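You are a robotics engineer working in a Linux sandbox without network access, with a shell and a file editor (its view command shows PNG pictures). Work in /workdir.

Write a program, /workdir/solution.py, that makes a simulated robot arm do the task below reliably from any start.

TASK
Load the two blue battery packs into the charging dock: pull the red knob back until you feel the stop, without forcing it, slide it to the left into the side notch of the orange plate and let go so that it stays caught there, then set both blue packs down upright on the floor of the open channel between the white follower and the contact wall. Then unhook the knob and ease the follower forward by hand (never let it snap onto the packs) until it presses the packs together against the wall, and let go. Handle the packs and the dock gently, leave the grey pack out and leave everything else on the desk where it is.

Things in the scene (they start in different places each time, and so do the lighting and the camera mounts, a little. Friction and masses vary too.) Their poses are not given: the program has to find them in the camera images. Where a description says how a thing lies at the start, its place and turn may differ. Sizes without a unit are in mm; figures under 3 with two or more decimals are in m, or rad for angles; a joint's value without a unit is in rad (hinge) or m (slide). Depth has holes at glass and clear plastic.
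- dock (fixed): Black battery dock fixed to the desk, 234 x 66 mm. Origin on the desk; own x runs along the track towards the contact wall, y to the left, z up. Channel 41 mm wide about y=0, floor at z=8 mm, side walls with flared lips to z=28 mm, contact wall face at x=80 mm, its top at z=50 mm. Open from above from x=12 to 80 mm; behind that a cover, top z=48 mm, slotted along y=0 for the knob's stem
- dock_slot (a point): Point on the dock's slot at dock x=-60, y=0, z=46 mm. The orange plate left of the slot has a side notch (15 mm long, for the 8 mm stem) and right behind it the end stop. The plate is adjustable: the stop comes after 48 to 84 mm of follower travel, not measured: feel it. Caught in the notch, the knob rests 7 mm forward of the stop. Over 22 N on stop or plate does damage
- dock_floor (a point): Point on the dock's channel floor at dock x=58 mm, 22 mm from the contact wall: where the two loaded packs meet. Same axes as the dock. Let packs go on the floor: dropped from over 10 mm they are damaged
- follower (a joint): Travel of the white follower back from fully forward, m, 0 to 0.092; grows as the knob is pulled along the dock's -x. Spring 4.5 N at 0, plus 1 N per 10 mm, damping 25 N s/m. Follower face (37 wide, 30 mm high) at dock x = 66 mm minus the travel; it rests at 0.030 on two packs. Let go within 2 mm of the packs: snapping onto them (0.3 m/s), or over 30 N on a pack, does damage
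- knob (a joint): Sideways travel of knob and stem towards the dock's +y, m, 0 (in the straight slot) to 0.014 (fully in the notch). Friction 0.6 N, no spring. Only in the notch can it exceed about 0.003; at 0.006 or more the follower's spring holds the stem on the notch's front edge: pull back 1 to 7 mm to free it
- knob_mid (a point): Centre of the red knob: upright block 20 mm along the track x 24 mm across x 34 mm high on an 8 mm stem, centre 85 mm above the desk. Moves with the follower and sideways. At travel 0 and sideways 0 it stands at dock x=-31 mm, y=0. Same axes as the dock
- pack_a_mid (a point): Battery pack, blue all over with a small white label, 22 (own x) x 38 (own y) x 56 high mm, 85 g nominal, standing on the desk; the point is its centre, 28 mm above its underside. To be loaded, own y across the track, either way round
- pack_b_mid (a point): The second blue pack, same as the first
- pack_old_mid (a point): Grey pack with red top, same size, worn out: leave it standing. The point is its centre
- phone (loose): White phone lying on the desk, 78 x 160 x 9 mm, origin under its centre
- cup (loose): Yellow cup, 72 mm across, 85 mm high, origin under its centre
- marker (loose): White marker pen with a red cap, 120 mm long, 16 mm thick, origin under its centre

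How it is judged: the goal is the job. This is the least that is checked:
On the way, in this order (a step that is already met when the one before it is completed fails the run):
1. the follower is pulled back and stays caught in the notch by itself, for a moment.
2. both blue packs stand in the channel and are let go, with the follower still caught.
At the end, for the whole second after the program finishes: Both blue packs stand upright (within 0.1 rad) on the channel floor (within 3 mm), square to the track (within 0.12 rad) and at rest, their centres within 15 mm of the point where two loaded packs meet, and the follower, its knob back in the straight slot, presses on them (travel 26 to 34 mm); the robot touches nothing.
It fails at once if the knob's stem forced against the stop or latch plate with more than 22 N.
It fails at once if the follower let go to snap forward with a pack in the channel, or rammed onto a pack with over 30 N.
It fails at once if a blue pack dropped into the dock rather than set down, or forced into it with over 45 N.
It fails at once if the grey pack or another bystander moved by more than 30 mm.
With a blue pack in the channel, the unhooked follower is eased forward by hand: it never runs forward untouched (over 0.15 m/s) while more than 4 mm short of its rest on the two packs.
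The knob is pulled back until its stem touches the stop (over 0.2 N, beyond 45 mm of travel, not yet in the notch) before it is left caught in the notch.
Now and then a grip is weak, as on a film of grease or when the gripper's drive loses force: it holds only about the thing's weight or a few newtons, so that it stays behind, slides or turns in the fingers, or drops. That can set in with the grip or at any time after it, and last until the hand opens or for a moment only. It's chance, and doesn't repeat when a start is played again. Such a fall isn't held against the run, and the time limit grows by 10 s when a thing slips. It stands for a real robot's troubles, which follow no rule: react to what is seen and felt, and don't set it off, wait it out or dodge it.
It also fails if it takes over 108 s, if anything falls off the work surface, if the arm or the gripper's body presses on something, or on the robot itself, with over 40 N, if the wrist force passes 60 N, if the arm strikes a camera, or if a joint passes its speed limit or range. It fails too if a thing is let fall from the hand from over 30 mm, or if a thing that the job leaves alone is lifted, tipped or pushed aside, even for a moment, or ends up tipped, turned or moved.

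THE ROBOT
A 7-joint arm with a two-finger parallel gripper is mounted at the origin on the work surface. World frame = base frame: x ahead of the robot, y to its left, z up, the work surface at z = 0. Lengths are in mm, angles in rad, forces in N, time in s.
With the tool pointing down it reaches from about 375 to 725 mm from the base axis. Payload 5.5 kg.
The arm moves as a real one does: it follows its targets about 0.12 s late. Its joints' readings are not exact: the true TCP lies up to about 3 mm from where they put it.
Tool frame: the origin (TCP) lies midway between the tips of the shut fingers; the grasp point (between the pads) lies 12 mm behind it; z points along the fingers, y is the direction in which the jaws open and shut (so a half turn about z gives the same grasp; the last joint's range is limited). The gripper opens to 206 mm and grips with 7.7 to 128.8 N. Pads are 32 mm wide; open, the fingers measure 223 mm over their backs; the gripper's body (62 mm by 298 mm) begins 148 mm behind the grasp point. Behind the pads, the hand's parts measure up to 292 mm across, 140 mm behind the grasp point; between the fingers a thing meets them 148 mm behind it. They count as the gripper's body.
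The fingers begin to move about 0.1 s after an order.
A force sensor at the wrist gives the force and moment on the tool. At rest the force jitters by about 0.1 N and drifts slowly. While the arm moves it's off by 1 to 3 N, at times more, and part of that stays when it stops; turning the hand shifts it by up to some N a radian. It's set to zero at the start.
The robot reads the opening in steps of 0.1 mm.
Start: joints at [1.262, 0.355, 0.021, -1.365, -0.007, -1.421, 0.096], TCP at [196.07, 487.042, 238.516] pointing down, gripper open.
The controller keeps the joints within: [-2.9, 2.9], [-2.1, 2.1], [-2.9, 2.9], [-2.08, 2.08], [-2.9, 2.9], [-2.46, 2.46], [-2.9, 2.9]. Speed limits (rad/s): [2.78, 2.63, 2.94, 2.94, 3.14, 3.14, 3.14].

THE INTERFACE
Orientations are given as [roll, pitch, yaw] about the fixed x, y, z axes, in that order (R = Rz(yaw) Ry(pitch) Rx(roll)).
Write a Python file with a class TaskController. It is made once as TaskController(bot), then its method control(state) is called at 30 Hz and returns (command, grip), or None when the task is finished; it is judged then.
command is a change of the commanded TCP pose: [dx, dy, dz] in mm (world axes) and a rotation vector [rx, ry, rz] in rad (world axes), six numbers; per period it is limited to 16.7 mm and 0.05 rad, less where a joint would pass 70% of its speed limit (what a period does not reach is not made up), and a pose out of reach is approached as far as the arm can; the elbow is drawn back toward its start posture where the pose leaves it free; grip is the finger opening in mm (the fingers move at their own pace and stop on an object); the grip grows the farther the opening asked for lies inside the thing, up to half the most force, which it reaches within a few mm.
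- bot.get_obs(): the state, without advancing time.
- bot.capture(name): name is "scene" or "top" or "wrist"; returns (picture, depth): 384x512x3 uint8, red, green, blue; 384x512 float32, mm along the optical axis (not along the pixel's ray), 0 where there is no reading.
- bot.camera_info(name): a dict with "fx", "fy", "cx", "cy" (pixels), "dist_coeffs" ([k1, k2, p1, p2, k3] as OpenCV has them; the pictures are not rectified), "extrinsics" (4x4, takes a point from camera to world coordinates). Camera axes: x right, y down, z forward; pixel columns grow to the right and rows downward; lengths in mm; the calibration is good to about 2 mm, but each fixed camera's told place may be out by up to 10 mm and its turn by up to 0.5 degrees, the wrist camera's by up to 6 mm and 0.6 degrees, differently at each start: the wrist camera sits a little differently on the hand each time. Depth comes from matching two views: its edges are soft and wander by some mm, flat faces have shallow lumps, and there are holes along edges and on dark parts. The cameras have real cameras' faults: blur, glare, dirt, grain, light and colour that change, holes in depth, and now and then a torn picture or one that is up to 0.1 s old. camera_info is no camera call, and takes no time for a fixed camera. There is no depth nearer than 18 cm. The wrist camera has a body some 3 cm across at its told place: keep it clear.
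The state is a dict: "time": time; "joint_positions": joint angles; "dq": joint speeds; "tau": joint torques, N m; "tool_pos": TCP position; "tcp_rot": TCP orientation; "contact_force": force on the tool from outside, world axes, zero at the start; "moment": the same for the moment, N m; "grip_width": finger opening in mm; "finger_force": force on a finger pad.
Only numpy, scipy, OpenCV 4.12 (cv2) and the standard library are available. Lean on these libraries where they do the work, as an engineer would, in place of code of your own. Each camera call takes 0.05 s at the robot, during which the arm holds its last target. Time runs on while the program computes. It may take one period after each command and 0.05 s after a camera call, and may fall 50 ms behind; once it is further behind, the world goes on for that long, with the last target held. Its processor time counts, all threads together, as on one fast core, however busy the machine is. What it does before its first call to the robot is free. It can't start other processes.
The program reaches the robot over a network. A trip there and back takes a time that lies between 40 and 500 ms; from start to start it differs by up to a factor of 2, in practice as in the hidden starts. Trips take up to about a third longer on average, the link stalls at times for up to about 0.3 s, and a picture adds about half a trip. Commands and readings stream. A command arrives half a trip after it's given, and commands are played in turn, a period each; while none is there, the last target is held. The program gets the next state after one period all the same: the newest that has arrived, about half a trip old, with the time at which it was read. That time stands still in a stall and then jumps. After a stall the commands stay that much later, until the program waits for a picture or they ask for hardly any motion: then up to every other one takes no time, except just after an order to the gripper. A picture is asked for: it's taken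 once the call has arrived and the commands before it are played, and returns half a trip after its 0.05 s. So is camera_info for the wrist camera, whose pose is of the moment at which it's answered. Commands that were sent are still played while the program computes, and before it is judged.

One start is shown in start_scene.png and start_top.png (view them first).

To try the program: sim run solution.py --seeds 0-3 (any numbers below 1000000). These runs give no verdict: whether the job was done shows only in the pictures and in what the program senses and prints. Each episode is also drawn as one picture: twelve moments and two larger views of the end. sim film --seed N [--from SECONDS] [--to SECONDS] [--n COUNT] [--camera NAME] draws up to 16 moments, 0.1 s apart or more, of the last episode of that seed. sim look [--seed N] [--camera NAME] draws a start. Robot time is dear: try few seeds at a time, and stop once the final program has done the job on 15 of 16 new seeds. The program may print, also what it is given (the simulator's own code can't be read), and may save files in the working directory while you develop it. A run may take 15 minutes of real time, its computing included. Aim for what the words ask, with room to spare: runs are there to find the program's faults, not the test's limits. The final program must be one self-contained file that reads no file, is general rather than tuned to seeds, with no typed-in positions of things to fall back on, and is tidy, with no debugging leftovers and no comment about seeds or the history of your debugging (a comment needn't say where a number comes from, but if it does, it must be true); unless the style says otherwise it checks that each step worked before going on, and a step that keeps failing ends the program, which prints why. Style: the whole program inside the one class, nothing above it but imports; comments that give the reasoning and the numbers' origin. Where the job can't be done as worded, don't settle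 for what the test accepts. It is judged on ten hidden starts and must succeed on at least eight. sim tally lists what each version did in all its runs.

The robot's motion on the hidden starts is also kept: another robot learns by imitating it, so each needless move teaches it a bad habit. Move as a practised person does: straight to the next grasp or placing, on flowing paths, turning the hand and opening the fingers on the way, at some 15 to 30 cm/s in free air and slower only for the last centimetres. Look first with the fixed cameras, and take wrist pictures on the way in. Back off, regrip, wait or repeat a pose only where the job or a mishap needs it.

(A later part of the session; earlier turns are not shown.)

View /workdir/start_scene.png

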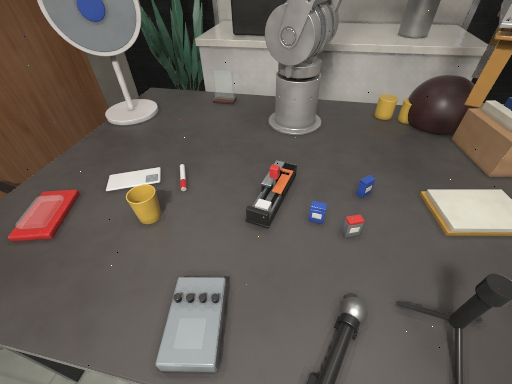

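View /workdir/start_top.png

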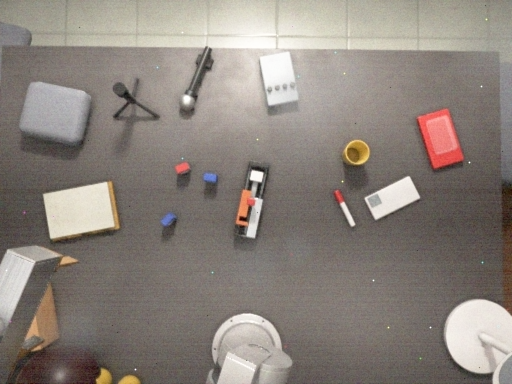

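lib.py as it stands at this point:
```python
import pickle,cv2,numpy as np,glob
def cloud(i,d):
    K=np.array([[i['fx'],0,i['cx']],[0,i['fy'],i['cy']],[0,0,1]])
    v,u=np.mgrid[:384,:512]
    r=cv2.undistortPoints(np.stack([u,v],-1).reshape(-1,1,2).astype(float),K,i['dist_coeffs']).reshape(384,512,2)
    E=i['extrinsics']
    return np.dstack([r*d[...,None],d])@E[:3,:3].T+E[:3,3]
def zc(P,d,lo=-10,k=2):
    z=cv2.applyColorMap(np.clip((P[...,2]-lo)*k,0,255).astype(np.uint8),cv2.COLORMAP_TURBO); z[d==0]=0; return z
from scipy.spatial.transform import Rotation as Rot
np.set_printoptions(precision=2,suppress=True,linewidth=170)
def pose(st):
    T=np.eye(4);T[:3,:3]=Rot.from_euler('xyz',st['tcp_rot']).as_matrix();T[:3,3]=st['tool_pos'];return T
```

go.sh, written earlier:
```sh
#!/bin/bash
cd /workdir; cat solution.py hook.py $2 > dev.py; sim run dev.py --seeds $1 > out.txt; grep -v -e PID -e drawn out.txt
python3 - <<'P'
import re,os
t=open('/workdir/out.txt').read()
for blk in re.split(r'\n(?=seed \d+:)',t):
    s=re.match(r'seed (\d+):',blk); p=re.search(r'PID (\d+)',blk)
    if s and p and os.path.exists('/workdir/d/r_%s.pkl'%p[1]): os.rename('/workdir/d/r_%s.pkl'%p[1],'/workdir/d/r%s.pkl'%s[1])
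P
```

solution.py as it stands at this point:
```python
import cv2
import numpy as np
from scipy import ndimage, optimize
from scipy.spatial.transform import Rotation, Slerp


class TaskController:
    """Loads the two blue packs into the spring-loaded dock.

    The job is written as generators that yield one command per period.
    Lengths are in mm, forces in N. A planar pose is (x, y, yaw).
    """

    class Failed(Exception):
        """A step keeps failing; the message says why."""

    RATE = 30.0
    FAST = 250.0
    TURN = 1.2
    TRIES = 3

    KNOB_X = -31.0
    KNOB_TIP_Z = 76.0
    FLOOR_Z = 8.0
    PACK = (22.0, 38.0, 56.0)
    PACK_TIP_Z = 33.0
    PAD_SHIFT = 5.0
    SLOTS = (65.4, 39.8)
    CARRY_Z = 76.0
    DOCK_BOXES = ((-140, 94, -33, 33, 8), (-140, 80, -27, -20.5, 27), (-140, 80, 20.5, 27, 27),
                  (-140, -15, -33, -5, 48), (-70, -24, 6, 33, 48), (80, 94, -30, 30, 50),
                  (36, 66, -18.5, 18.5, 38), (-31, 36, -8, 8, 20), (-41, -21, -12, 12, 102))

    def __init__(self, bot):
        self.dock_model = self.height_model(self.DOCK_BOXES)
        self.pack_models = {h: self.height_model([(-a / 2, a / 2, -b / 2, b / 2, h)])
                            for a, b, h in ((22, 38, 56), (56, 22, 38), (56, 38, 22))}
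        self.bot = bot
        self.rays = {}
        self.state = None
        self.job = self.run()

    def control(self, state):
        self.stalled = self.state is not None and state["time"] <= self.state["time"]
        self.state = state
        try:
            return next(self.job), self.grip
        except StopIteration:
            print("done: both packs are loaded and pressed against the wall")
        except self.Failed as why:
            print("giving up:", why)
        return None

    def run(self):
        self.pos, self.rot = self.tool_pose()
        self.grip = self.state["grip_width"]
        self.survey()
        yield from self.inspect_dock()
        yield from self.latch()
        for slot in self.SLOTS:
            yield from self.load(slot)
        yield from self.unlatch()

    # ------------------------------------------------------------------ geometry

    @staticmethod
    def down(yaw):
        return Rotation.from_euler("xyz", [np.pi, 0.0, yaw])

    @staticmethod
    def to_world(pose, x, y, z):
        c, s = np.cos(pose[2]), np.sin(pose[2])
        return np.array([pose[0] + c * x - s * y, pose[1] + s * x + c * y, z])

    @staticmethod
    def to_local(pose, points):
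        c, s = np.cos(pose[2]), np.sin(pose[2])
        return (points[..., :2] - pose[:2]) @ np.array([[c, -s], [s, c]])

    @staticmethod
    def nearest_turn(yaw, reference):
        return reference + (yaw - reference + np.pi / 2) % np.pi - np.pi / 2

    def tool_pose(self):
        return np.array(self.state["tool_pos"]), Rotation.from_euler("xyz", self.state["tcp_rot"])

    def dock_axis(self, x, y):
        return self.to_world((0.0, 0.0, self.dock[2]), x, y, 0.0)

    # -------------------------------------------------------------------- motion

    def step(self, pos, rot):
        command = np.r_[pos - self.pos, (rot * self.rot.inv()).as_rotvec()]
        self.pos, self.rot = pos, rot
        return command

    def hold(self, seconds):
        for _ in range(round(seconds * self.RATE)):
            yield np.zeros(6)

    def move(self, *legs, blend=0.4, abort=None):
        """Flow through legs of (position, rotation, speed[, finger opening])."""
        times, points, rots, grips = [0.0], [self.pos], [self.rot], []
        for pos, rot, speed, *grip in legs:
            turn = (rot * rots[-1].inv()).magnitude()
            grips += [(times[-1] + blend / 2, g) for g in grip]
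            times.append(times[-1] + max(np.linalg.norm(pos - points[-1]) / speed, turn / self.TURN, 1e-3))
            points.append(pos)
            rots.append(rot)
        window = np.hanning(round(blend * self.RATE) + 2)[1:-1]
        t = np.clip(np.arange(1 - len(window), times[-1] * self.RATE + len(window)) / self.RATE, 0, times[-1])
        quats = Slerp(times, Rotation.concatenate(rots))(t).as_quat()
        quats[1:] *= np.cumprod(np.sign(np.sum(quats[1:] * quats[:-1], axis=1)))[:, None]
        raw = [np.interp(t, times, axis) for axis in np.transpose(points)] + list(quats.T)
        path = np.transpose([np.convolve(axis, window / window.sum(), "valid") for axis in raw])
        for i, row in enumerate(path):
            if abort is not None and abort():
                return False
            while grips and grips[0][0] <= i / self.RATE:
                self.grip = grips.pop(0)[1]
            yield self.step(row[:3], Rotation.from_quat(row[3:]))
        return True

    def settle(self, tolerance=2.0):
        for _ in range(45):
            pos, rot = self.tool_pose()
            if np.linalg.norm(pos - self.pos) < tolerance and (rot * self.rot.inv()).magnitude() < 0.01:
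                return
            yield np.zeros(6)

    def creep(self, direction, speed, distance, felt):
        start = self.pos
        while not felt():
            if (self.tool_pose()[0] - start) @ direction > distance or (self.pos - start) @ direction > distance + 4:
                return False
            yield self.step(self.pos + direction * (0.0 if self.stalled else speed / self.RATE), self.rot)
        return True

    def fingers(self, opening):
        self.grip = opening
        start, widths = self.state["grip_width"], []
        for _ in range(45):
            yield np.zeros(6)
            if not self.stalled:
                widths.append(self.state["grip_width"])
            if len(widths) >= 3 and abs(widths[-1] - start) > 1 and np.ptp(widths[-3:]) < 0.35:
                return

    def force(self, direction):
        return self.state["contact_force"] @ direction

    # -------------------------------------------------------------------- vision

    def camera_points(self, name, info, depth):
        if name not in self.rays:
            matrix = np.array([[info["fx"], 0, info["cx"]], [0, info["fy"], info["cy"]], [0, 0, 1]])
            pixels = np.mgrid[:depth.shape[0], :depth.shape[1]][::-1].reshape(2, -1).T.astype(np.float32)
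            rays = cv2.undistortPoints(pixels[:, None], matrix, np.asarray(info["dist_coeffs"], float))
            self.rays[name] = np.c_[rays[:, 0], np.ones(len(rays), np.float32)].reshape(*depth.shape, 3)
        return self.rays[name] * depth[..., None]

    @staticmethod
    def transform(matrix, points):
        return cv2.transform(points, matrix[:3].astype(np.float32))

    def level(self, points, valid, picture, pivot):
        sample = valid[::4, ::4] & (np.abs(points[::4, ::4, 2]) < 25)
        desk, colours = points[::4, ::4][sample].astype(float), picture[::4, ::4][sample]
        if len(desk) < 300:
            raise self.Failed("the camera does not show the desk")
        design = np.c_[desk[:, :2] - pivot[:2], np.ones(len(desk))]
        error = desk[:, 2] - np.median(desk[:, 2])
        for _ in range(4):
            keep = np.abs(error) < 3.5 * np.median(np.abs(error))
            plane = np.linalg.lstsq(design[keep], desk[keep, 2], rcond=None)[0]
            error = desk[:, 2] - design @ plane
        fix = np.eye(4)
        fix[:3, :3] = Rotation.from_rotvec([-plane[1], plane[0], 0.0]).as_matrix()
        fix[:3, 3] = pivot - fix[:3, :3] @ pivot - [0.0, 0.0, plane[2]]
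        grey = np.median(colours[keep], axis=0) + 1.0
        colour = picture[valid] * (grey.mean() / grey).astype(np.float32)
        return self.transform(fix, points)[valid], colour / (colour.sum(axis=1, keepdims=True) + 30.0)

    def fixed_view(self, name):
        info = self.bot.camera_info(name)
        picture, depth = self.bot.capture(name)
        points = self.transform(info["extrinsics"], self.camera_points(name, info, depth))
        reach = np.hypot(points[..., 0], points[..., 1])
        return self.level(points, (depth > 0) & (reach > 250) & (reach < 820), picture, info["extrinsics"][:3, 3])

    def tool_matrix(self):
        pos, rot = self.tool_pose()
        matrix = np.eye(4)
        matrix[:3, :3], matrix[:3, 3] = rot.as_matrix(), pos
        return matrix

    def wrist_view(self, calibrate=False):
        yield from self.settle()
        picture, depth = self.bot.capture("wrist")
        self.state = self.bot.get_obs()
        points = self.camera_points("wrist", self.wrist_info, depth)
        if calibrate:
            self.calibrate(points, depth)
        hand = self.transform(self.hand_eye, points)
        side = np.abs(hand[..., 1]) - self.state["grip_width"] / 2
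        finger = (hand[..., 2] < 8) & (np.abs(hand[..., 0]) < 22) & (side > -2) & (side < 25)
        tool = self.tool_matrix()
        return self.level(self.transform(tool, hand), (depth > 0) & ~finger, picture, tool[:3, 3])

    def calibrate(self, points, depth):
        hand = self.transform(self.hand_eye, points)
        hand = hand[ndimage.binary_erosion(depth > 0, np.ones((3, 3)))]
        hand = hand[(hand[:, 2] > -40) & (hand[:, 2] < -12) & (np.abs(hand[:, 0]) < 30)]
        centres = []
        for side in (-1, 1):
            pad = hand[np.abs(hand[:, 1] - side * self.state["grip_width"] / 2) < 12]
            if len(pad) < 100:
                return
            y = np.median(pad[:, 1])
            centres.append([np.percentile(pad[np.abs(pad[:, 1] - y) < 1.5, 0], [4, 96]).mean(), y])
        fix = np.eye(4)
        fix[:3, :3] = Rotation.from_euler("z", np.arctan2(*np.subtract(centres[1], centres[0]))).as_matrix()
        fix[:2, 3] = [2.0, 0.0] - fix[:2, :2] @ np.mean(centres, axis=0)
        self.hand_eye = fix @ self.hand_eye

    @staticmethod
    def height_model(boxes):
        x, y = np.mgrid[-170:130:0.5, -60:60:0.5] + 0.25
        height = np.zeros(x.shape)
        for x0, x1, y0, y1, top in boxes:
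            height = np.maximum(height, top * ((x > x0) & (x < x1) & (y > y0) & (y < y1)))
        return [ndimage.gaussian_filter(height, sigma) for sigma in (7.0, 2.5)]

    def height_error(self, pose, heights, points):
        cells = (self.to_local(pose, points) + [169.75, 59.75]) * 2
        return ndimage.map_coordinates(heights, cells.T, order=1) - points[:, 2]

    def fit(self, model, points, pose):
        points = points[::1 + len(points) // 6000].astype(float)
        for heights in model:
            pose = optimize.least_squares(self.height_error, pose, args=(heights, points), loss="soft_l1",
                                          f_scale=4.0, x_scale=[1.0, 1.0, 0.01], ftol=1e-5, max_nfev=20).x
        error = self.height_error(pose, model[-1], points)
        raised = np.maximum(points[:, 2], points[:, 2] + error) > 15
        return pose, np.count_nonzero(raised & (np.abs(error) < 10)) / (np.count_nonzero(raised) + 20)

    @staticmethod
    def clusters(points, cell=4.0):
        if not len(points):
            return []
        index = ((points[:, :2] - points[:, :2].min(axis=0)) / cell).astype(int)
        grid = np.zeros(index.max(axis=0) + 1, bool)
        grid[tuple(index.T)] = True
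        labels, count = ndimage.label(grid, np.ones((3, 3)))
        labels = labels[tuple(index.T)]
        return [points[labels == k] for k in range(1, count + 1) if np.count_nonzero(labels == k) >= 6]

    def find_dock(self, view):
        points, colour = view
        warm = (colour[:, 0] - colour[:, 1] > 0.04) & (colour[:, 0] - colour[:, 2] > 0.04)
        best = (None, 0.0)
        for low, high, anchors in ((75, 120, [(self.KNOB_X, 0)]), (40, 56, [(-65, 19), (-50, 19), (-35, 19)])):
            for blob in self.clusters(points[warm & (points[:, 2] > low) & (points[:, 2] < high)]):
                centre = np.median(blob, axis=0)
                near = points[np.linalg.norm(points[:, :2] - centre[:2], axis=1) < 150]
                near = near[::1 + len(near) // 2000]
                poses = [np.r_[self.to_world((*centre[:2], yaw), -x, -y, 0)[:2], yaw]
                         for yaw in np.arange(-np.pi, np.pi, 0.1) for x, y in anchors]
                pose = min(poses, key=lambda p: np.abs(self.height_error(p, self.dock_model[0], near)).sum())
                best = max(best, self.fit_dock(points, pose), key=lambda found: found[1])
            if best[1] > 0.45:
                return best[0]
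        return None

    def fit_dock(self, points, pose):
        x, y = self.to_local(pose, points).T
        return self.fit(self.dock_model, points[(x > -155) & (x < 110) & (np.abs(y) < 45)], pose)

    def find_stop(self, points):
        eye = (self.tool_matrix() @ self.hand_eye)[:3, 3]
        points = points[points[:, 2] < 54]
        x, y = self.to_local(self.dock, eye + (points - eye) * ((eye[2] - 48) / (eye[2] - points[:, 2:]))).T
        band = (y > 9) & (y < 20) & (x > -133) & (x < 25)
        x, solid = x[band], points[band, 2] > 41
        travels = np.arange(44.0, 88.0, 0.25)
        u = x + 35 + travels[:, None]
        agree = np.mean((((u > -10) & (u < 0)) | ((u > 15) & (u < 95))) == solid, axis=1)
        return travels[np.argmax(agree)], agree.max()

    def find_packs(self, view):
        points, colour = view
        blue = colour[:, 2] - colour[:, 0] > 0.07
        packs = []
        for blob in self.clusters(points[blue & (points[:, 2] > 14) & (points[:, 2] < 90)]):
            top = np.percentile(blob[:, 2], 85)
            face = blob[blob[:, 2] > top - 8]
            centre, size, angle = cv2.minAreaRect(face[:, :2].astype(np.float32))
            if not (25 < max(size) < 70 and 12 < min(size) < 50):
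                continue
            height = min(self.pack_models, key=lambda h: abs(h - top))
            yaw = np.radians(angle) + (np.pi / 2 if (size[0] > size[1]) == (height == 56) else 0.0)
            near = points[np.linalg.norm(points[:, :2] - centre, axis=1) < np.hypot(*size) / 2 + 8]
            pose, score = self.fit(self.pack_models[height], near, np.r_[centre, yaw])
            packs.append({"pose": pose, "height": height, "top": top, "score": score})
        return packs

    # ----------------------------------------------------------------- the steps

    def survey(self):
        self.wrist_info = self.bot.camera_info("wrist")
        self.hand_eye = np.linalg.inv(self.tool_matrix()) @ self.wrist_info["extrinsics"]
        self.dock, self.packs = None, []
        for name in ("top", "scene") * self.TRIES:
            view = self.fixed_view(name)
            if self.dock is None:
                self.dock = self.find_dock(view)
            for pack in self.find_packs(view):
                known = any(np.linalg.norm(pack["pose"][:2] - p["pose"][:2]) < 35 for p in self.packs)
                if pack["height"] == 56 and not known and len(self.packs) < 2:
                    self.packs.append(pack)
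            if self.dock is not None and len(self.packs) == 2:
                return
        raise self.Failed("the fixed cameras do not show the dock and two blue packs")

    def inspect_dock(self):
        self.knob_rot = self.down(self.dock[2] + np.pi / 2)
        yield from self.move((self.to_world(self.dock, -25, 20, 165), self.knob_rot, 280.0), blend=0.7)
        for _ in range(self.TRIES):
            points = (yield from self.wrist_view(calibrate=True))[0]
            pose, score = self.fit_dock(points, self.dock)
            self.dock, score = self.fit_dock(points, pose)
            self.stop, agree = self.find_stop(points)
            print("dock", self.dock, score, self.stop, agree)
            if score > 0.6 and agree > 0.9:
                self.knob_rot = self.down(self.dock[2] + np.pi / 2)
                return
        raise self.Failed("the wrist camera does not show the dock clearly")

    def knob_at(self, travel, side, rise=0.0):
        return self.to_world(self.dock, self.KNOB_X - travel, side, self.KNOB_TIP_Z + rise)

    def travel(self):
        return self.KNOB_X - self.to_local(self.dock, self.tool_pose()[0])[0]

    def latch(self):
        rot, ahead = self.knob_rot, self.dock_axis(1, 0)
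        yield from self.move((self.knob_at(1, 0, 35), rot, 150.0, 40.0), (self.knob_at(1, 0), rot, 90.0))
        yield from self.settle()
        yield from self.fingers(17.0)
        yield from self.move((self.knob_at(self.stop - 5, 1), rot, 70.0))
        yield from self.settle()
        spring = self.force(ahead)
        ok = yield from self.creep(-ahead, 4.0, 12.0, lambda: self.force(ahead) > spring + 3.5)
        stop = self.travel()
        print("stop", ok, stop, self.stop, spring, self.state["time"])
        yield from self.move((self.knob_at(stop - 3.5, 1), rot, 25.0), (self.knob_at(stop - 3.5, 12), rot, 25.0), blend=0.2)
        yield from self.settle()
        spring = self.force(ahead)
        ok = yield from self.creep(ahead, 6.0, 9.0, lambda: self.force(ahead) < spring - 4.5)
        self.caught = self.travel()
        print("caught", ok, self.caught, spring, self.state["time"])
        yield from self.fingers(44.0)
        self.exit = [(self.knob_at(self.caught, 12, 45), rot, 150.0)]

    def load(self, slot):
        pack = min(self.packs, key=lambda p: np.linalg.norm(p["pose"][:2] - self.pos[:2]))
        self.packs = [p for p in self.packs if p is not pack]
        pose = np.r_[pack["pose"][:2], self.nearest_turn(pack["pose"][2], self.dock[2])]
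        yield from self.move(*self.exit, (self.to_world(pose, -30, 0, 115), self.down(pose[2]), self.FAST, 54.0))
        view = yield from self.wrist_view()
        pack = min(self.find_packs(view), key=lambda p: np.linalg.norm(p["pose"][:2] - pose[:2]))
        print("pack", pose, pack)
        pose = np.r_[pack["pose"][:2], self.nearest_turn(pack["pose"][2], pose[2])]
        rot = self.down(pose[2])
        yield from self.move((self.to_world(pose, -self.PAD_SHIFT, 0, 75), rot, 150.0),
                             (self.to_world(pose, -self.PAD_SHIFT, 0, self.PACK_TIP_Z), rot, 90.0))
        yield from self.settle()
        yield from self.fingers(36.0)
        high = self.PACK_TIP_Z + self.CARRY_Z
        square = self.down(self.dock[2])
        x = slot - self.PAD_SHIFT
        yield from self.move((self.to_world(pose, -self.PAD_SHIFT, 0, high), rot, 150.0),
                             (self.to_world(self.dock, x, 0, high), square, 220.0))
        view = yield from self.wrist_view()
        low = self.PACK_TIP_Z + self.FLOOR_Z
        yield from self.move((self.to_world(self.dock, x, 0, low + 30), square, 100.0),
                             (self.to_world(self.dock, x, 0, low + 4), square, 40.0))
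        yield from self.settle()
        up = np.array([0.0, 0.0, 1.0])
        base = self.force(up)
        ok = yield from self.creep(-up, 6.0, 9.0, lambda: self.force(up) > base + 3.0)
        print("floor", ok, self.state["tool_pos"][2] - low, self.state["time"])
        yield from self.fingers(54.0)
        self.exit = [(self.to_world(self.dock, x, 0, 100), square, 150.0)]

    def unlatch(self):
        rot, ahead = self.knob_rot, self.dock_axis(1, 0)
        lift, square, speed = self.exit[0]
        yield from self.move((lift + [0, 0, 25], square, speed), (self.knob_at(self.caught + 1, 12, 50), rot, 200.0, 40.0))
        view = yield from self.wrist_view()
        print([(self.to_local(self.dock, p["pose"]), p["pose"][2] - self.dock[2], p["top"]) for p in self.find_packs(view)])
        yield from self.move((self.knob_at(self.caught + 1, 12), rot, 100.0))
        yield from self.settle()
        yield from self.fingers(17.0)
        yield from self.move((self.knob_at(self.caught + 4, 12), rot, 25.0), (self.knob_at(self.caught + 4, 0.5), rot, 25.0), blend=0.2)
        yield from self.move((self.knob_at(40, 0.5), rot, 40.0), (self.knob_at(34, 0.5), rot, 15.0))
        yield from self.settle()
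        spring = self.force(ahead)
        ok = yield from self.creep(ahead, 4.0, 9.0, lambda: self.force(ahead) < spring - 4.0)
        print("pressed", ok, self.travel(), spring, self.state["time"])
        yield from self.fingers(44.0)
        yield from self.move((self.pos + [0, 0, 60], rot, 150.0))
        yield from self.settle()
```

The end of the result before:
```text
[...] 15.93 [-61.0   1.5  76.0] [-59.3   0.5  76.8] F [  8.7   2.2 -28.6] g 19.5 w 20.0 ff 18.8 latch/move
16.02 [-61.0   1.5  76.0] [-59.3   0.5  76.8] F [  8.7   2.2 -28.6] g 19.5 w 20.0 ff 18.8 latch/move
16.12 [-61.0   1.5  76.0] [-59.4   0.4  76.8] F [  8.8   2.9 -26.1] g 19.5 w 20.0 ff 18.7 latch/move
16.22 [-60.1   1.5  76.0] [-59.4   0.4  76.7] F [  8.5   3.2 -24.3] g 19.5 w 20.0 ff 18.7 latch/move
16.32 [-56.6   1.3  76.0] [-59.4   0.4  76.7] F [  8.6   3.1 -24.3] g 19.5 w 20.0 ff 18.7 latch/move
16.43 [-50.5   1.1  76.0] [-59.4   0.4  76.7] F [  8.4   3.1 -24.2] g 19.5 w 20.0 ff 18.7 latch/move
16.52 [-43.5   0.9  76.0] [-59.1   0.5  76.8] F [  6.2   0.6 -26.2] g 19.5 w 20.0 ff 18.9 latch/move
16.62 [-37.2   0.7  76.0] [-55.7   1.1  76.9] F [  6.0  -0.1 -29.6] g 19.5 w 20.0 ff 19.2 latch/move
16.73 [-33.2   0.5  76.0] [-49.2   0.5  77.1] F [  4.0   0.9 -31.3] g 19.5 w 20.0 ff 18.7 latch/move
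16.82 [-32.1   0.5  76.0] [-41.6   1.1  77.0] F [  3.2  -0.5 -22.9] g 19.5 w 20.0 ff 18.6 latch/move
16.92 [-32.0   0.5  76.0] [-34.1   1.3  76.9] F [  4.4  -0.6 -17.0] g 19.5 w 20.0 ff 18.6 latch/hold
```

```bash
cd /workdir; cat > v.py <<'E'
from lib import *
t=[]
def rect(im,i,c,n,zs=(-5,65)):
    u=np.array([-n[1],n[0],0]); a,z=np.meshgrid(np.arange(-25,25,.2),np.arange(65,-5,-.2))
    P=c+a[...,None]*u+z[...,None]*np.array([0,0,1.]); E=np.linalg.inv(i['extrinsics']); Q=P@E[:3,:3].T+E[:3,3]
    K=np.array([[i['fx'],0,i['cx']],[0,i['fy'],i['cy']],[0,0,1]])
    uv=cv2.projectPoints(Q.reshape(-1,3),np.zeros(3),np.zeros(3),K,i['dist_coeffs'])[0].reshape(*a.shape,2).astype(np.float32)
    return cv2.remap(im[...,::-1].copy(),uv[...,0],uv[...,1],cv2.INTER_CUBIC)
from solution import TaskController as TC
for s in range(8):
  o=pickle.load(open('d/q%d.pkl'%s,'rb'))
  for n in ('w1','w2','w3','w4'):
    if n not in o: continue
    i,[(im,d)],st=o[n]; c=TC(None); P=cloud(i,d).astype(np.float32)
    for p in c.find_packs(c.level(P,d>0,im,st['tool_pos'])):
      nn=np.array([np.cos(p['pose'][2]),np.sin(p['pose'][2]),0]); ce=np.r_[p['pose'][:2],0]; e=i['extrinsics'][:3,3]-ce
      nn*=np.sign(e@nn)
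      if e@nn>70 and p['height']==56: t.append(rect(im,i,ce+11*nn,nn))
cv2.imwrite('pics/a.png',np.hstack(t[:8]))
E
python3 v.py
```

View /workdir/pics/a.png

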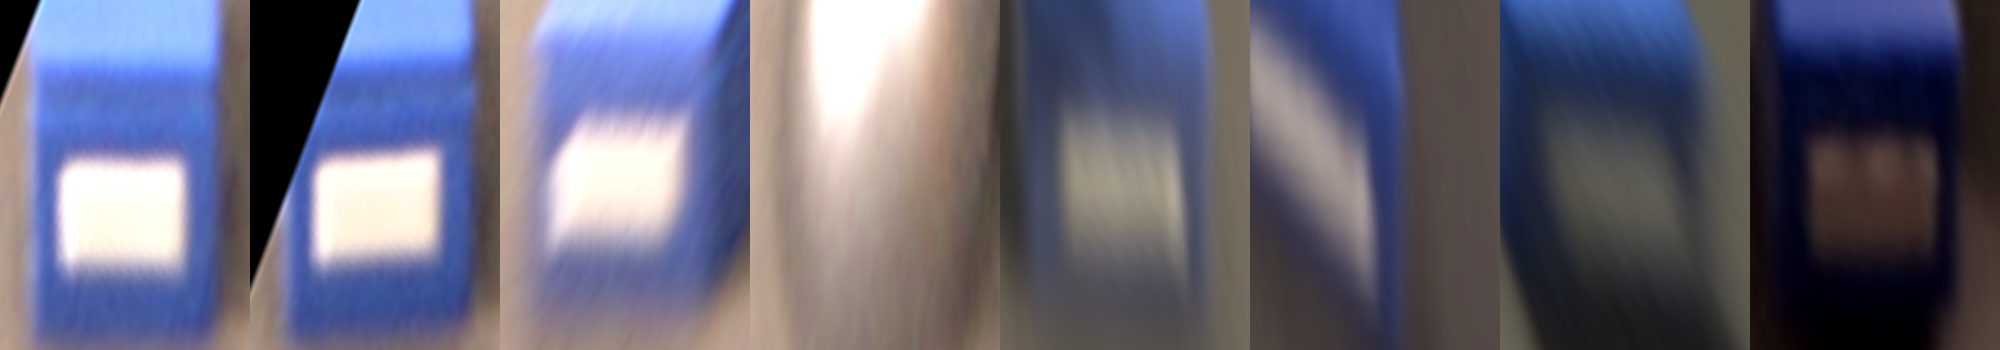

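```bash
cd /workdir; python3 - <<'E'
s=open('solution.py').read()
def rep(a,b,new):
    global s
    i=s.index(a); j=s.index(b,i) if b else len(s); s=s[:i]+new+s[j:]
rep("        self.pack_models =","        self.bot = bot","")
s=s.replace("    PACK = (22.0, 38.0, 56.0)","    PACK = np.array([22.0, 38.0, 56.0])\n    UP = np.array([0.0, 0.0, 1.0])")
s=s.replace("        self.state = None\n","        self.state = None\n        self.softness = np.zeros((3, 3))\n        self.tare = np.zeros(3)\n        self.give = np.zeros(3)\n")
rep("    def step(self","    def hold",'''    def step(self, pos, rot):
        load = self.state["contact_force"] - self.tare
        pull = self.softness @ load
        give = 0.0 if self.stalled else np.clip(pull, -2.0, 2.0) / self.RATE
        self.give = self.give + give
        command = np.r_[pos - self.pos + give, (rot * self.rot.inv()).as_rotvec()]
        self.pos, self.rot = pos, rot
        return command

    def soften(self, *gains):
        self.softness = sum((gain * np.outer(axis, axis) for axis, gain in gains), np.zeros((3, 3)))

    def stiffen(self):
        self.soften()
        self.pos, self.give = self.pos + self.give, np.zeros(3)

    def lag(self):
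        return self.pos + self.give - self.tool_pose()[0]

''')
rep("    def hold","    def move","")
rep("    def settle","    # -------------------------------------------------------------------- vision",'''    def settle(self, tolerance=2.0):
        for _ in range(40):
            if np.linalg.norm(self.lag()) < tolerance and (self.tool_pose()[1] * self.rot.inv()).magnitude() < 0.01:
                return
            yield self.step(self.pos, self.rot)

    def creep(self, direction, speed, until, lead=4.5):
        waited = 0
        while not until():
            if self.stalled or self.lag() @ direction > lead:
                waited += 1
                if waited > 1.5 * self.RATE:
                    return
                yield self.step(self.pos, self.rot)
            else:
                waited = 0
                yield self.step(self.pos + direction * speed / self.RATE, self.rot)

    def grasp(self, width, force):
        self.tare = self.state["contact_force"]
        self.grip = width - force / 36.5
        for _ in range(45):
            yield self.step(self.pos, self.rot)
            if self.state["grip_width"] < width + 0.6 and self.state["finger_force"] > 0.4 * force:
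                return True
        return False

    def release(self, opening):
        start, self.grip = self.state["grip_width"], opening
        self.stiffen()
        for _ in range(45):
            yield self.step(self.pos, self.rot)
            if self.state["grip_width"] > min(start + 3.0, opening - 1.0):
                return

    def force(self, direction):
        return (self.state["contact_force"] - self.tare) @ direction

''')
rep("    def find_packs","    # ----------------------------------------------------------------- the steps",'''    @staticmethod
    def blue_points(view):
        points, colour = view
        return points[(colour[:, 2] - colour[:, 0] > 0.08) & (points[:, 2] > 10)]

    def standing_packs(self, view):
        packs = []
        for blob in self.clusters(self.blue_points(view)):
            top = blob[blob[:, 2] > 47]
            if len(top) < 15 or np.percentile(blob[:, 2], 90) > 66:
                continue
            centre, size, angle = cv2.minAreaRect(top[:, :2])
            around = (np.linalg.norm(view[0][:, :2] - centre, axis=1) < 30) & (view[0][:, 2] > 47)
            if 28 < max(size) < 55 and 13 < min(size) < 38 and len(top) > 0.6 * np.count_nonzero(around):
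                packs.append(np.r_[centre, np.radians(angle) + (np.pi / 2 if size[0] > size[1] else 0.0)])
        return packs

    def box_distance(self, points, centre, rot):
        excess = np.abs((points - centre) @ rot.as_matrix()) - self.PACK / 2
        return np.linalg.norm(np.maximum(excess, 0.0), axis=1) + np.minimum(excess.max(axis=1), 0.0)

    def fit_pack(self, points, centre, rot):
        points = points[::1 + len(points) // 1000].astype(float)

        def error(x):
            return np.r_[self.box_distance(points, centre + x[:3], Rotation.from_rotvec(x[3:] / 30) * rot), 0.5 * x]

        x = optimize.least_squares(error, np.zeros(6), loss="soft_l1", ftol=1e-4, max_nfev=20).x
        return centre + x[:3], Rotation.from_rotvec(x[3:] / 30) * rot, np.mean(np.abs(error(x)[:-6]))

''')
s=s.replace('''            for pack in self.find_packs(view):
                known = any(np.linalg.norm(pack["pose"][:2] - p["pose"][:2]) < 35 for p in self.packs)
                if pack["height"] == 56 and not known and len(self.packs) < 2:
''','''            for pack in self.standing_packs(view):
                if len(self.packs) < 2 and all(np.linalg.norm(pack[:2] - p[:2]) > 35 for p in self.packs):
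''')
rep("    def latch",None,'''    def side(self):
        return self.to_local(self.dock, self.tool_pose()[0])[1]

    def spring(self):
        return 4.5 + 0.1 * self.travel()

    def latch(self):
        rot, ahead, left = self.knob_rot, self.dock_axis(1, 0), self.dock_axis(0, 1)
        yield from self.move((self.knob_at(1, 0, 35), rot, 150.0, 36.0), (self.knob_at(1, 0, 8), rot, 100.0), (self.knob_at(1, 0), rot, 40.0))
        yield from self.settle(4.0)
        ok = yield from self.grasp(20.0, 11.0)
        y0 = self.side()
        self.soften((self.UP, 0.1), (left, 0.15))
        yield from self.move((self.knob_at(10, y0 + 1), rot, 50.0), (self.knob_at(self.stop - 3, y0 + 1), rot, 70.0))
        yield from self.creep(-ahead, 5.0, lambda: self.travel() > self.stop + 6 or (self.force(ahead) > self.spring() + 4.0 and self.travel() > self.stop - 8))
        stop = self.travel()
        print("stop", ok, y0, stop, self.stop, self.force(ahead), self.give, self.state["time"])
        yield from self.move((self.knob_at(stop - 2.5, y0 + 1), rot, 25.0), (self.knob_at(stop - 2.5, y0 + 12.5), rot, 25.0), blend=0.2)
        yield from self.settle(5.0)
        yield from self.creep(ahead, 6.0, lambda: self.travel() < stop - 11 or self.force(ahead) < 0.5 * self.spring())
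        self.caught = self.travel()
        print("caught", self.caught - stop, self.side(), self.force(ahead), self.give, self.state["time"])
        yield from self.release(36.0)
        self.exit = [(self.pos + 45 * self.UP, rot, 150.0)]

    def load(self, slot):
        pose = self.packs.pop(int(np.argmin([np.linalg.norm(p[:2] - self.pos[:2]) for p in self.packs])))
        pose[2] = self.nearest_turn(pose[2], self.dock[2])
        yield from self.move(*self.exit, (self.to_world(pose, -30, 0, 115), self.down(pose[2]), self.FAST, 54.0))
        view = yield from self.wrist_view()
        seen = min(self.standing_packs(view), key=lambda p: np.linalg.norm(p[:2] - pose[:2]))
        blue = self.blue_points(view)
        c, r, e = self.fit_pack(blue[np.linalg.norm(blue[:, :2] - seen[:2], axis=1) < 30], np.r_[seen[:2], 28], Rotation.from_euler("z", seen[2]))
        print("pack", pose, seen, c, r.as_euler("xyz"), e)
        pose = np.r_[c[:2], self.nearest_turn(r.as_euler("xyz")[2], pose[2])]
        rot = self.down(pose[2])
        yield from self.move((self.to_world(pose, -self.PAD_SHIFT, 0, 75), rot, 150.0),
                             (self.to_world(pose, -self.PAD_SHIFT, 0, self.PACK_TIP_Z), rot, 90.0))
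        yield from self.settle(4.0)
        ok = yield from self.grasp(38.0, 15.0)
        z0 = self.tool_pose()[0][2]
        high = self.PACK_TIP_Z + self.CARRY_Z
        square = self.down(self.dock[2])
        x = slot - self.PAD_SHIFT
        ok2 = yield from self.move((self.to_world(pose, -self.PAD_SHIFT, 0, high), rot, 150.0),
                             (self.to_world(self.dock, x, 0, high), square, 220.0), abort=lambda: self.state["finger_force"] < 3)
        view = yield from self.wrist_view()
        if not (ok and ok2):
            raise self.Failed("lost %s %s %s" % (ok, ok2, self.state["time"]))
        tool = self.tool_pose()[0]
        blue = self.blue_points(view)
        centre = tool + self.dock_axis(self.PAD_SHIFT, 0) - 5 * self.UP
        blue = blue[(np.linalg.norm(blue - centre, axis=1) < 45) & (blue[:, 2] > 70)]
        c, r, e = self.fit_pack(blue, centre, Rotation.from_euler("z", self.dock[2]))
        pts = view[0]
        lx, ly = self.to_local(self.dock, pts).T
        wall, sc = self.fit(self.dock_model, pts[(lx > 78) & (lx < 105) & (np.abs(ly) < 42) & (pts[:, 2] < 55)], self.dock)
        print("held", self.to_local(self.dock, c) - self.to_local(self.dock, tool), c[2] - tool[2], (Rotation.from_euler("z", -self.dock[2]) * r).as_euler("xyz"), e, len(blue),
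              "wall", self.to_local(self.dock, self.to_world(wall, 87, 0, 0)) - [87, 0], wall[2] - self.dock[2], sc)
        low = z0 + self.FLOOR_Z
        self.tare = self.state["contact_force"]
        self.soften((self.dock_axis(0, 1), 0.2))
        yield from self.move((self.to_world(self.dock, x, 0, low + 30), square, 100.0),
                             (self.to_world(self.dock, x, 0, low + 3), square, 40.0))
        yield from self.creep(-self.UP, 5.0, lambda: self.force(self.UP) > 5.0 or self.tool_pose()[0][2] < low - 5)
        print("floor", self.state["tool_pos"][2] - low, "vis", self.state["tool_pos"][2] - (tool[2] - c[2] + 36), self.side(), self.state["time"])
        yield from self.move((self.pos + 1.5 * self.UP, square, 50.0), blend=0.05)
        yield from self.release(54.0)
        self.exit = [(self.to_world(self.dock, x, 0, 100), square, 150.0)]

    def unlatch(self):
        rot, ahead, left = self.knob_rot, self.dock_axis(1, 0), self.dock_axis(0, 1)
        lift, square, speed = self.exit[0]
        yield from self.move((lift + [0, 0, 25], square, speed), (self.knob_at(self.caught, -12, 55), rot, 200.0, 36.0))
        view = yield from self.wrist_view()
        pts = view[0]
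        top = self.to_local(self.dock, pts[(np.abs(pts[:, 2] - 102) < 5) & (np.linalg.norm(pts[:, :2] - self.knob_at(self.caught, 12)[:2], axis=1) < 25)])
        x, y = np.percentile(top, [3, 97], axis=0).mean(axis=0)
        print("knob", self.KNOB_X - x - self.caught, y, np.ptp(top, axis=0))
        yield from self.move((self.knob_at(self.caught + 1, y, 35), rot, 100.0), (self.knob_at(self.caught + 1, y, 8), rot, 100.0), (self.knob_at(self.caught + 1, y), rot, 40.0))
        yield from self.settle(4.0)
        ok = yield from self.grasp(20.0, 11.0)
        y0 = self.side() - y
        self.soften((self.UP, 0.1), (left, 0.15))
        yield from self.move((self.knob_at(self.caught + 5, y + y0), rot, 25.0), (self.knob_at(self.caught + 5, y0), rot, 25.0), blend=0.2)
        yield from self.settle(3.0)
        yield from self.creep(ahead, 6.0, lambda: self.travel() < self.caught - 2 or self.force(ahead) < 0.4 * self.spring())
        print("free", ok, self.travel() - self.caught, self.side(), self.force(ahead), self.state["time"])
        yield from self.move((self.knob_at(33, y0), rot, 40.0))
        yield from self.creep(ahead, 5.0, lambda: self.travel() < 26 or self.force(ahead) < 2.0)
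        print("pressed", self.travel(), self.side(), self.force(ahead), self.state["time"])
        yield from self.release(36.0)
        yield from self.move((self.pos + [0, 0, 60], rot, 150.0))
''')
open('solution.py','w').write(s)
E
./go.sh 4,6,7,8; python3 plot.py 4
```

View /workdir/pics/a.png

```text
seed 4: stopped at 0.33 s: the program stopped with an error, or used up its computing time (0.33 s)
  peaks (forces smoothed over 0.04 s; joint_speed as a share of its limit): {'wrist_N': 0.03, 'joint_speed': 0.0}
  printed:
    Traceback (most recent call last):
      File "/workdir/dev.py", line 490, in control
        try: r=super().control(st)
               ~~~~~~~~~~~~~~~^^^^
      File "/workdir/dev.py", line 49, in control
        return next(self.job), self.grip
               ~~~~^^^^^^^^^^
      File "/workdir/dev.py", line 59, in run
        self.survey()
        ~~~~~~~~~~~^^
      File "/workdir/dev.py", line 352, in survey
        for pack in self.standing_packs(view):
                    ~~~~~~~~~~~~~~~~~~~^^^^^^
      File "/workdir/dev.py", line 323, in standing_packs
        centre, size, angle = cv2.minAreaRect(top[:, :2])
                              ~~~~~~~~~~~~~~~^^^^^^^^^^^^
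    cv2.error: OpenCV(4.12.0) /io/opencv/modules/imgproc/src/convhull.cpp:143: error: (-215:Assertion failed) total >= 0 && (depth == CV_32F || depth == CV_32S) in function 'convexHull'
    
seed 6: stopped at 0.32 s: the program stopped with an error, or used up its computing time (0.32 s)
  peaks (forces smoothed over 0.04 s; joint_speed as a share of its limit): {'wrist_N': 0.03, 'joint_speed': 0.0}
  printed:
    Traceback (most recent call last):
      File "/workdir/dev.py", line 490, in control
        try: r=super().control(st)
               ~~~~~~~~~~~~~~~^^^^
      File "/workdir/dev.py", line 49, in control
        return next(self.job), self.grip
               ~~~~^^^^^^^^^^
      File "/workdir/dev.py", line 59, in run
        self.survey()
        ~~~~~~~~~~~^^
      File "/workdir/dev.py", line 352, in survey
        for pack in self.standing_packs(view):
                    ~~~~~~~~~~~~~~~~~~~^^^^^^
      File "/workdir/dev.py", line 323, in standing_packs
        centre, size, angle = cv2.minAreaRect(top[:, :2])
                              ~~~~~~~~~~~~~~~^^^^^^^^^^^^
    cv2.error: OpenCV(4.12.0) /io/opencv/modules/imgproc/src/convhull.cpp:143: error: (-215:Assertion failed) total >= 0 && (depth == CV_32F || depth == CV_32S) in function 'convexHull'
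    
seed 7: stopped at 0.43 s: the program stopped with an error, or used up its computing time (0.43 s)
  peaks (forces smoothed over 0.04 s; joint_speed as a share of its limit): {'wrist_N': 0.05, 'joint_speed': 0.0}
  printed:
    Traceback (most recent call last):
      File "/workdir/dev.py", line 490, in control
        try: r=super().control(st)
               ~~~~~~~~~~~~~~~^^^^
      File "/workdir/dev.py", line 49, in control
        return next(self.job), self.grip
               ~~~~^^^^^^^^^^
      File "/workdir/dev.py", line 59, in run
        self.survey()
        ~~~~~~~~~~~^^
      File "/workdir/dev.py", line 352, in survey
        for pack in self.standing_packs(view):
                    ~~~~~~~~~~~~~~~~~~~^^^^^^
      File "/workdir/dev.py", line 323, in standing_packs
        centre, size, angle = cv2.minAreaRect(top[:, :2])
                              ~~~~~~~~~~~~~~~^^^^^^^^^^^^
    cv2.error: OpenCV(4.12.0) /io/opencv/modules/imgproc/src/convhull.cpp:143: error: (-215:Assertion failed) total >= 0 && (depth == CV_32F || depth == CV_32S) in function 'convexHull'
    
seed 8: stopped at 0.44 s: the program stopped with an error, or used up its computing time (0.44 s)
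  peaks (forces smoothed over 0.04 s; joint_speed as a share of its limit): {'wrist_N': 0.05, 'joint_speed': 0.0}
  printed:
    Traceback (most recent call last):
      File "/workdir/dev.py", line 490, in control
        try: r=super().control(st)
               ~~~~~~~~~~~~~~~^^^^
      File "/workdir/dev.py", line 49, in control
        return next(self.job), self.grip
               ~~~~^^^^^^^^^^
      File "/workdir/dev.py", line 59, in run
        self.survey()
        ~~~~~~~~~~~^^
      File "/workdir/dev.py", line 352, in survey
        for pack in self.standing_packs(view):
                    ~~~~~~~~~~~~~~~~~~~^^^^^^
      File "/workdir/dev.py", line 323, in standing_packs
        centre, size, angle = cv2.minAreaRect(top[:, :2])
                              ~~~~~~~~~~~~~~~^^^^^^^^^^^^
    cv2.error: OpenCV(4.12.0) /io/opencv/modules/imgproc/src/convhull.cpp:143: error: (-215:Assertion failed) total >= 0 && (depth == CV_32F || depth == CV_32S) in function 'convexHull'
    
4 run
Traceback (most recent call last):
  File "/workdir/plot.py", line 10, in <module>
    s=sys.argv[1]; o,L,t,f,p,c=load(s)
                               ~~~~^^^
  File "/workdir/plot.py", line 6, in load
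    t=np.array([l[0]['time'] for l in L]); f=np.array([l[0]['contact_force'] for l in L])@R
                                             ~~~~~~~~~~~~~~~~~~~~~~~~~~~~~~~~~~~~~~~~~~~~^~
ValueError: matmul: Input operand 1 has a mismatch in its core dimension 0, with gufunc signature (n?,k),(k,m?)->(n?,m?) (size 3 is different from 0)
```

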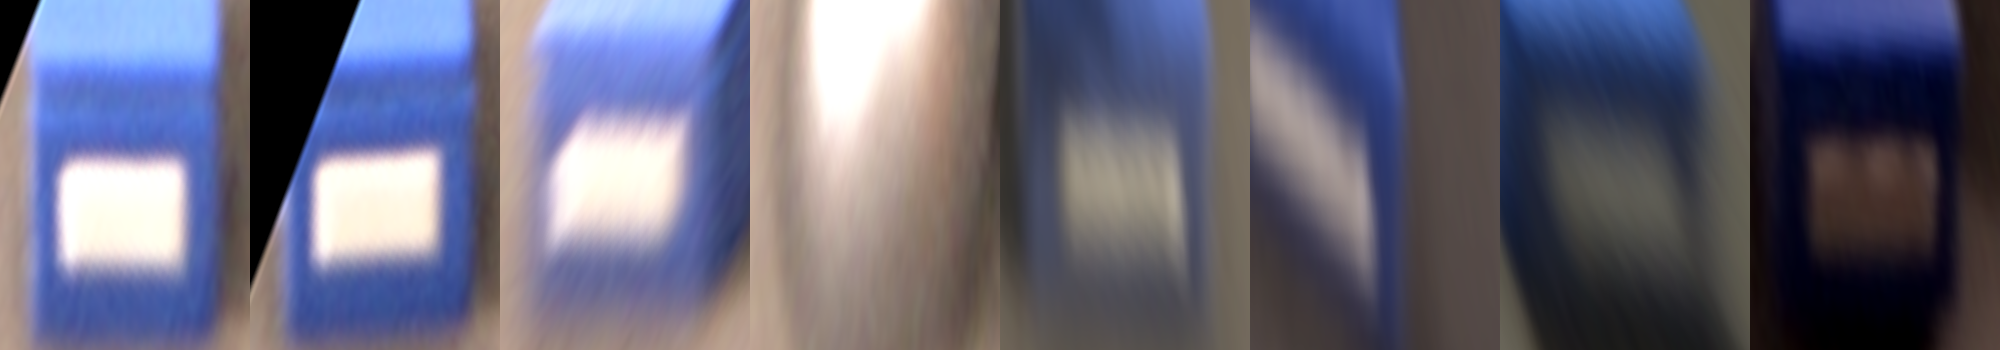

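```bash
cd /workdir; sed -i 's/cv2.minAreaRect(top\[:, :2\])/cv2.minAreaRect(top[:, :2].astype(np.float32))/' solution.py; ./go.sh 4,6,7,8; python3 plot.py 4
```

View /workdir/pics/a.png

```text
seed 4: ran (44.64 s, 0.28 s of it while the program computed)
  peaks (forces smoothed over 0.04 s; joint_speed as a share of its limit): {'wrist_N': 25.19, 'joint_speed': 0.38}
  printed:
    dock [611.22 -12.26  -0.25] 0.6916271721958925 79.0 0.99
    stop True 0.5998951908818008 79.62421122594203 79.0 16.743710627308673 [ 0.05  0.2  -1.26] 11.075
    caught -7.552816924754211 11.079262476878474 5.826542517445336 [-0.07 -0.29 -3.06] 13.9333
    pack [627.49  79.44  -0.13] [630.19  77.31   3.13] [629.4   77.51  28.08] [-0.01 -0.02  3.14] 0.6303888556740378
    held [5.35 0.43] -2.343238956616318 [-0.   -0.    0.01] 0.47343131640676067 1560 wall [-0.29 -1.  ] 0.018200988922552924 0.7427312775330397
    floor -0.04130423007836015 vis 1.005233535749447 -0.3134578907759357 23.0
    pack [456.09 233.81   0.71] [457.88 229.52   0.71] [457.65 229.2   27.9 ] [-0.    0.01  0.73] 0.6399001326579772
    held [6.81 0.44] -6.1094031294374105 [ 0.   -0.01  0.02] 0.4453508211223826 1736 wall [ 0.78 -1.56] -0.003450258346310686 0.7929792979297929
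    floor -0.14842030407525897 vis -1.127728898015718 -0.19347757164150936 32.8667
    knob -0.6902443843915052 9.902547760538122 [19.03 23.85]
    free True -2.0257589125980218 0.39890254820442694 10.7059062414858 40.0917
    pressed 30.010224826616003 1.1786714450457116 1.4612391867198213 42.1583
    done: both packs are loaded and pressed against the wall
seed 6: ran (43.53 s, 0.29 s of it while the program computed)
  peaks (forces smoothed over 0.04 s; joint_speed as a share of its limit): {'wrist_N': 21.27, 'joint_speed': 0.44}
  printed:
    dock [ 570.15 -129.38   -0.08] 0.677593984962406 72.0 0.9954887218045113
    stop True 0.6304020617274775 73.15601711647713 72.0 15.912546548285293 [ 0.01  0.07 -0.41] 8.9417
    caught -7.609191275403688 11.592484974144497 3.5293259887417388 [-0.02 -0.29 -1.94] 11.075
    pack [688.28 103.99  -0.77] [693.59  97.34   2.37] [693.49  98.26  27.74] [ 0.01 -0.01  2.36] 0.6547317120397516
    held [ 6.2 -0. ] -2.644069620471072 [ 0.01 -0.02 -0.  ] 0.48454962635801074 1762 wall [ 0.56 -1.94] -0.0007450231583163575 0.6862190812720848
    floor -0.15641280449457184 vis -0.3556803010915601 0.2709756610532257 21.7083
    pack [507.13 229.57  -0.67] [514.81 224.2    2.48] [514.51 224.78  27.89] [-0.01 -0.02  2.48] 0.6503970227870867
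    held [4.09 0.45] -4.6720382808582315 [ 0.   -0.01  0.01] 0.4691232496227151 1772 wall [ 0.41 -0.63] -0.0008232711521392599 0.7466243050039714
    floor 0.0030734856012415435 vis 0.3213875188741113 0.1667211092200578 32.6
    knob -0.6899188885400349 10.86973150543451 [19.08 23.5 ]
    free True -2.226410930518668 1.2256050960379334 9.95680992931825 39.4417
    pressed 30.390704464985255 0.6034423573408143 1.6725528472398279 41.05
    done: both packs are loaded and pressed against the wall
seed 7: ran (45.55 s, 0.34 s of it while the program computed)
  peaks (forces smoothed over 0.04 s; joint_speed as a share of its limit): {'wrist_N': 22.68, 'joint_speed': 0.46}
  printed:
    dock [ 564.68 -106.38   -0.17] 0.6872274143302181 76.5 0.9976617303195635
    stop True 1.477113119173505 77.24570825317483 76.5 16.272655670339923 [ 0.05  0.29 -0.47] 9.2583
    caught -7.539495224066528 13.844201017026295 5.483833586992918 [ 0.    0.02 -1.84] 12.425
    pack [450.51  61.79   0.03] [461.65  64.75   2.97] [461.67  65.2   27.9 ] [0.01 0.01 2.95] 0.5680689911185188
    held [6.13 0.3 ] -3.325732189752202 [ 0.   -0.01  0.  ] 0.4516061428065361 1711 wall [ 0.54 -1.2 ] -0.022899416732161615 0.7272727272727273
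    floor -0.047742412204918594 vis 0.3725213100471265 0.4137189914088497 22.4667
    pack [560.07 275.     0.39] [570.31 276.55   0.44] [569.72 276.82  27.82] [0.   0.01 0.45] 0.630689929340992
    held [6.26 0.19] -5.082630773247843 [-0.   -0.01  0.  ] 0.4280753553932695 1689 wall [ 0.83 -0.2 ] -0.002160456380249476 0.7450657894736842
    floor -0.0677205947497228 vis -0.05866790553759671 0.4025204176621382 33.4917
    knob -0.727221559600693 12.22401369899282 [19.9  24.07]
    free True -2.0720751073377954 0.9028008788407412 10.420218711962535 40.675
    pressed 30.251818591568146 1.4547956022508497 1.672432903967473 42.775
    done: both packs are loaded and pressed against the wall
seed 8: ran (42.93 s, 0.28 s of it while the program computed)
  peaks (forces smoothed over 0.04 s; joint_speed as a share of its limit): {'wrist_N': 21.51, 'joint_speed': 0.41}
  printed:
    dock [573.54 -17.25   0.17] 0.6700121654501217 51.5 0.986404833836858
    stop True 1.6236682003288485 52.29847474341189 51.5 14.04236916318752 [-0.01  0.05  0.51] 8.575
    caught -7.563572409857088 12.989736670664495 4.153721822683052 [ 0.03 -0.16 -0.81] 10.5417
    pack [535.65 123.57  -0.44] [535.81 127.41   2.71] [535.44 127.47  27.83] [ 0.   -0.02  2.72] 0.6086708987386631
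    held [ 6.54 -0.02] -3.369493144212001 [ 0.01 -0.02 -0.  ] 0.4458179415096677 1732 wall [ 0.72 -1.08] 0.0021222734763180207 0.6915204678362573
    floor -0.39098460164963456 vis -0.0739633427870956 0.3677690790107812 21.1583
    pack [389.25 165.98  -0.46] [387.48 168.79   2.77] [387.35 169.    27.84] [0.   0.   2.78] 0.5970724529106154
    held [ 6.44 -0.03] -4.833543967868124 [ 0.   -0.02  0.01] 0.4322571903860084 1855 wall [ 0.58 -1.03] 0.00682469060895996 0.7252475247524752
    floor -0.035945234214288746 vis -0.014866525503713035 0.4960728497484327 32.1167
    knob -0.1396660018354794 11.387431750616999 [19.47 24.06]
    free True -2.219416830768793 1.109404514513283 8.638670197254148 39.4333
    pressed 30.213782015501067 0.735052685215901 1.550961095490827 40.375
    done: both packs are loaded and pressed against the wall
4 run
```

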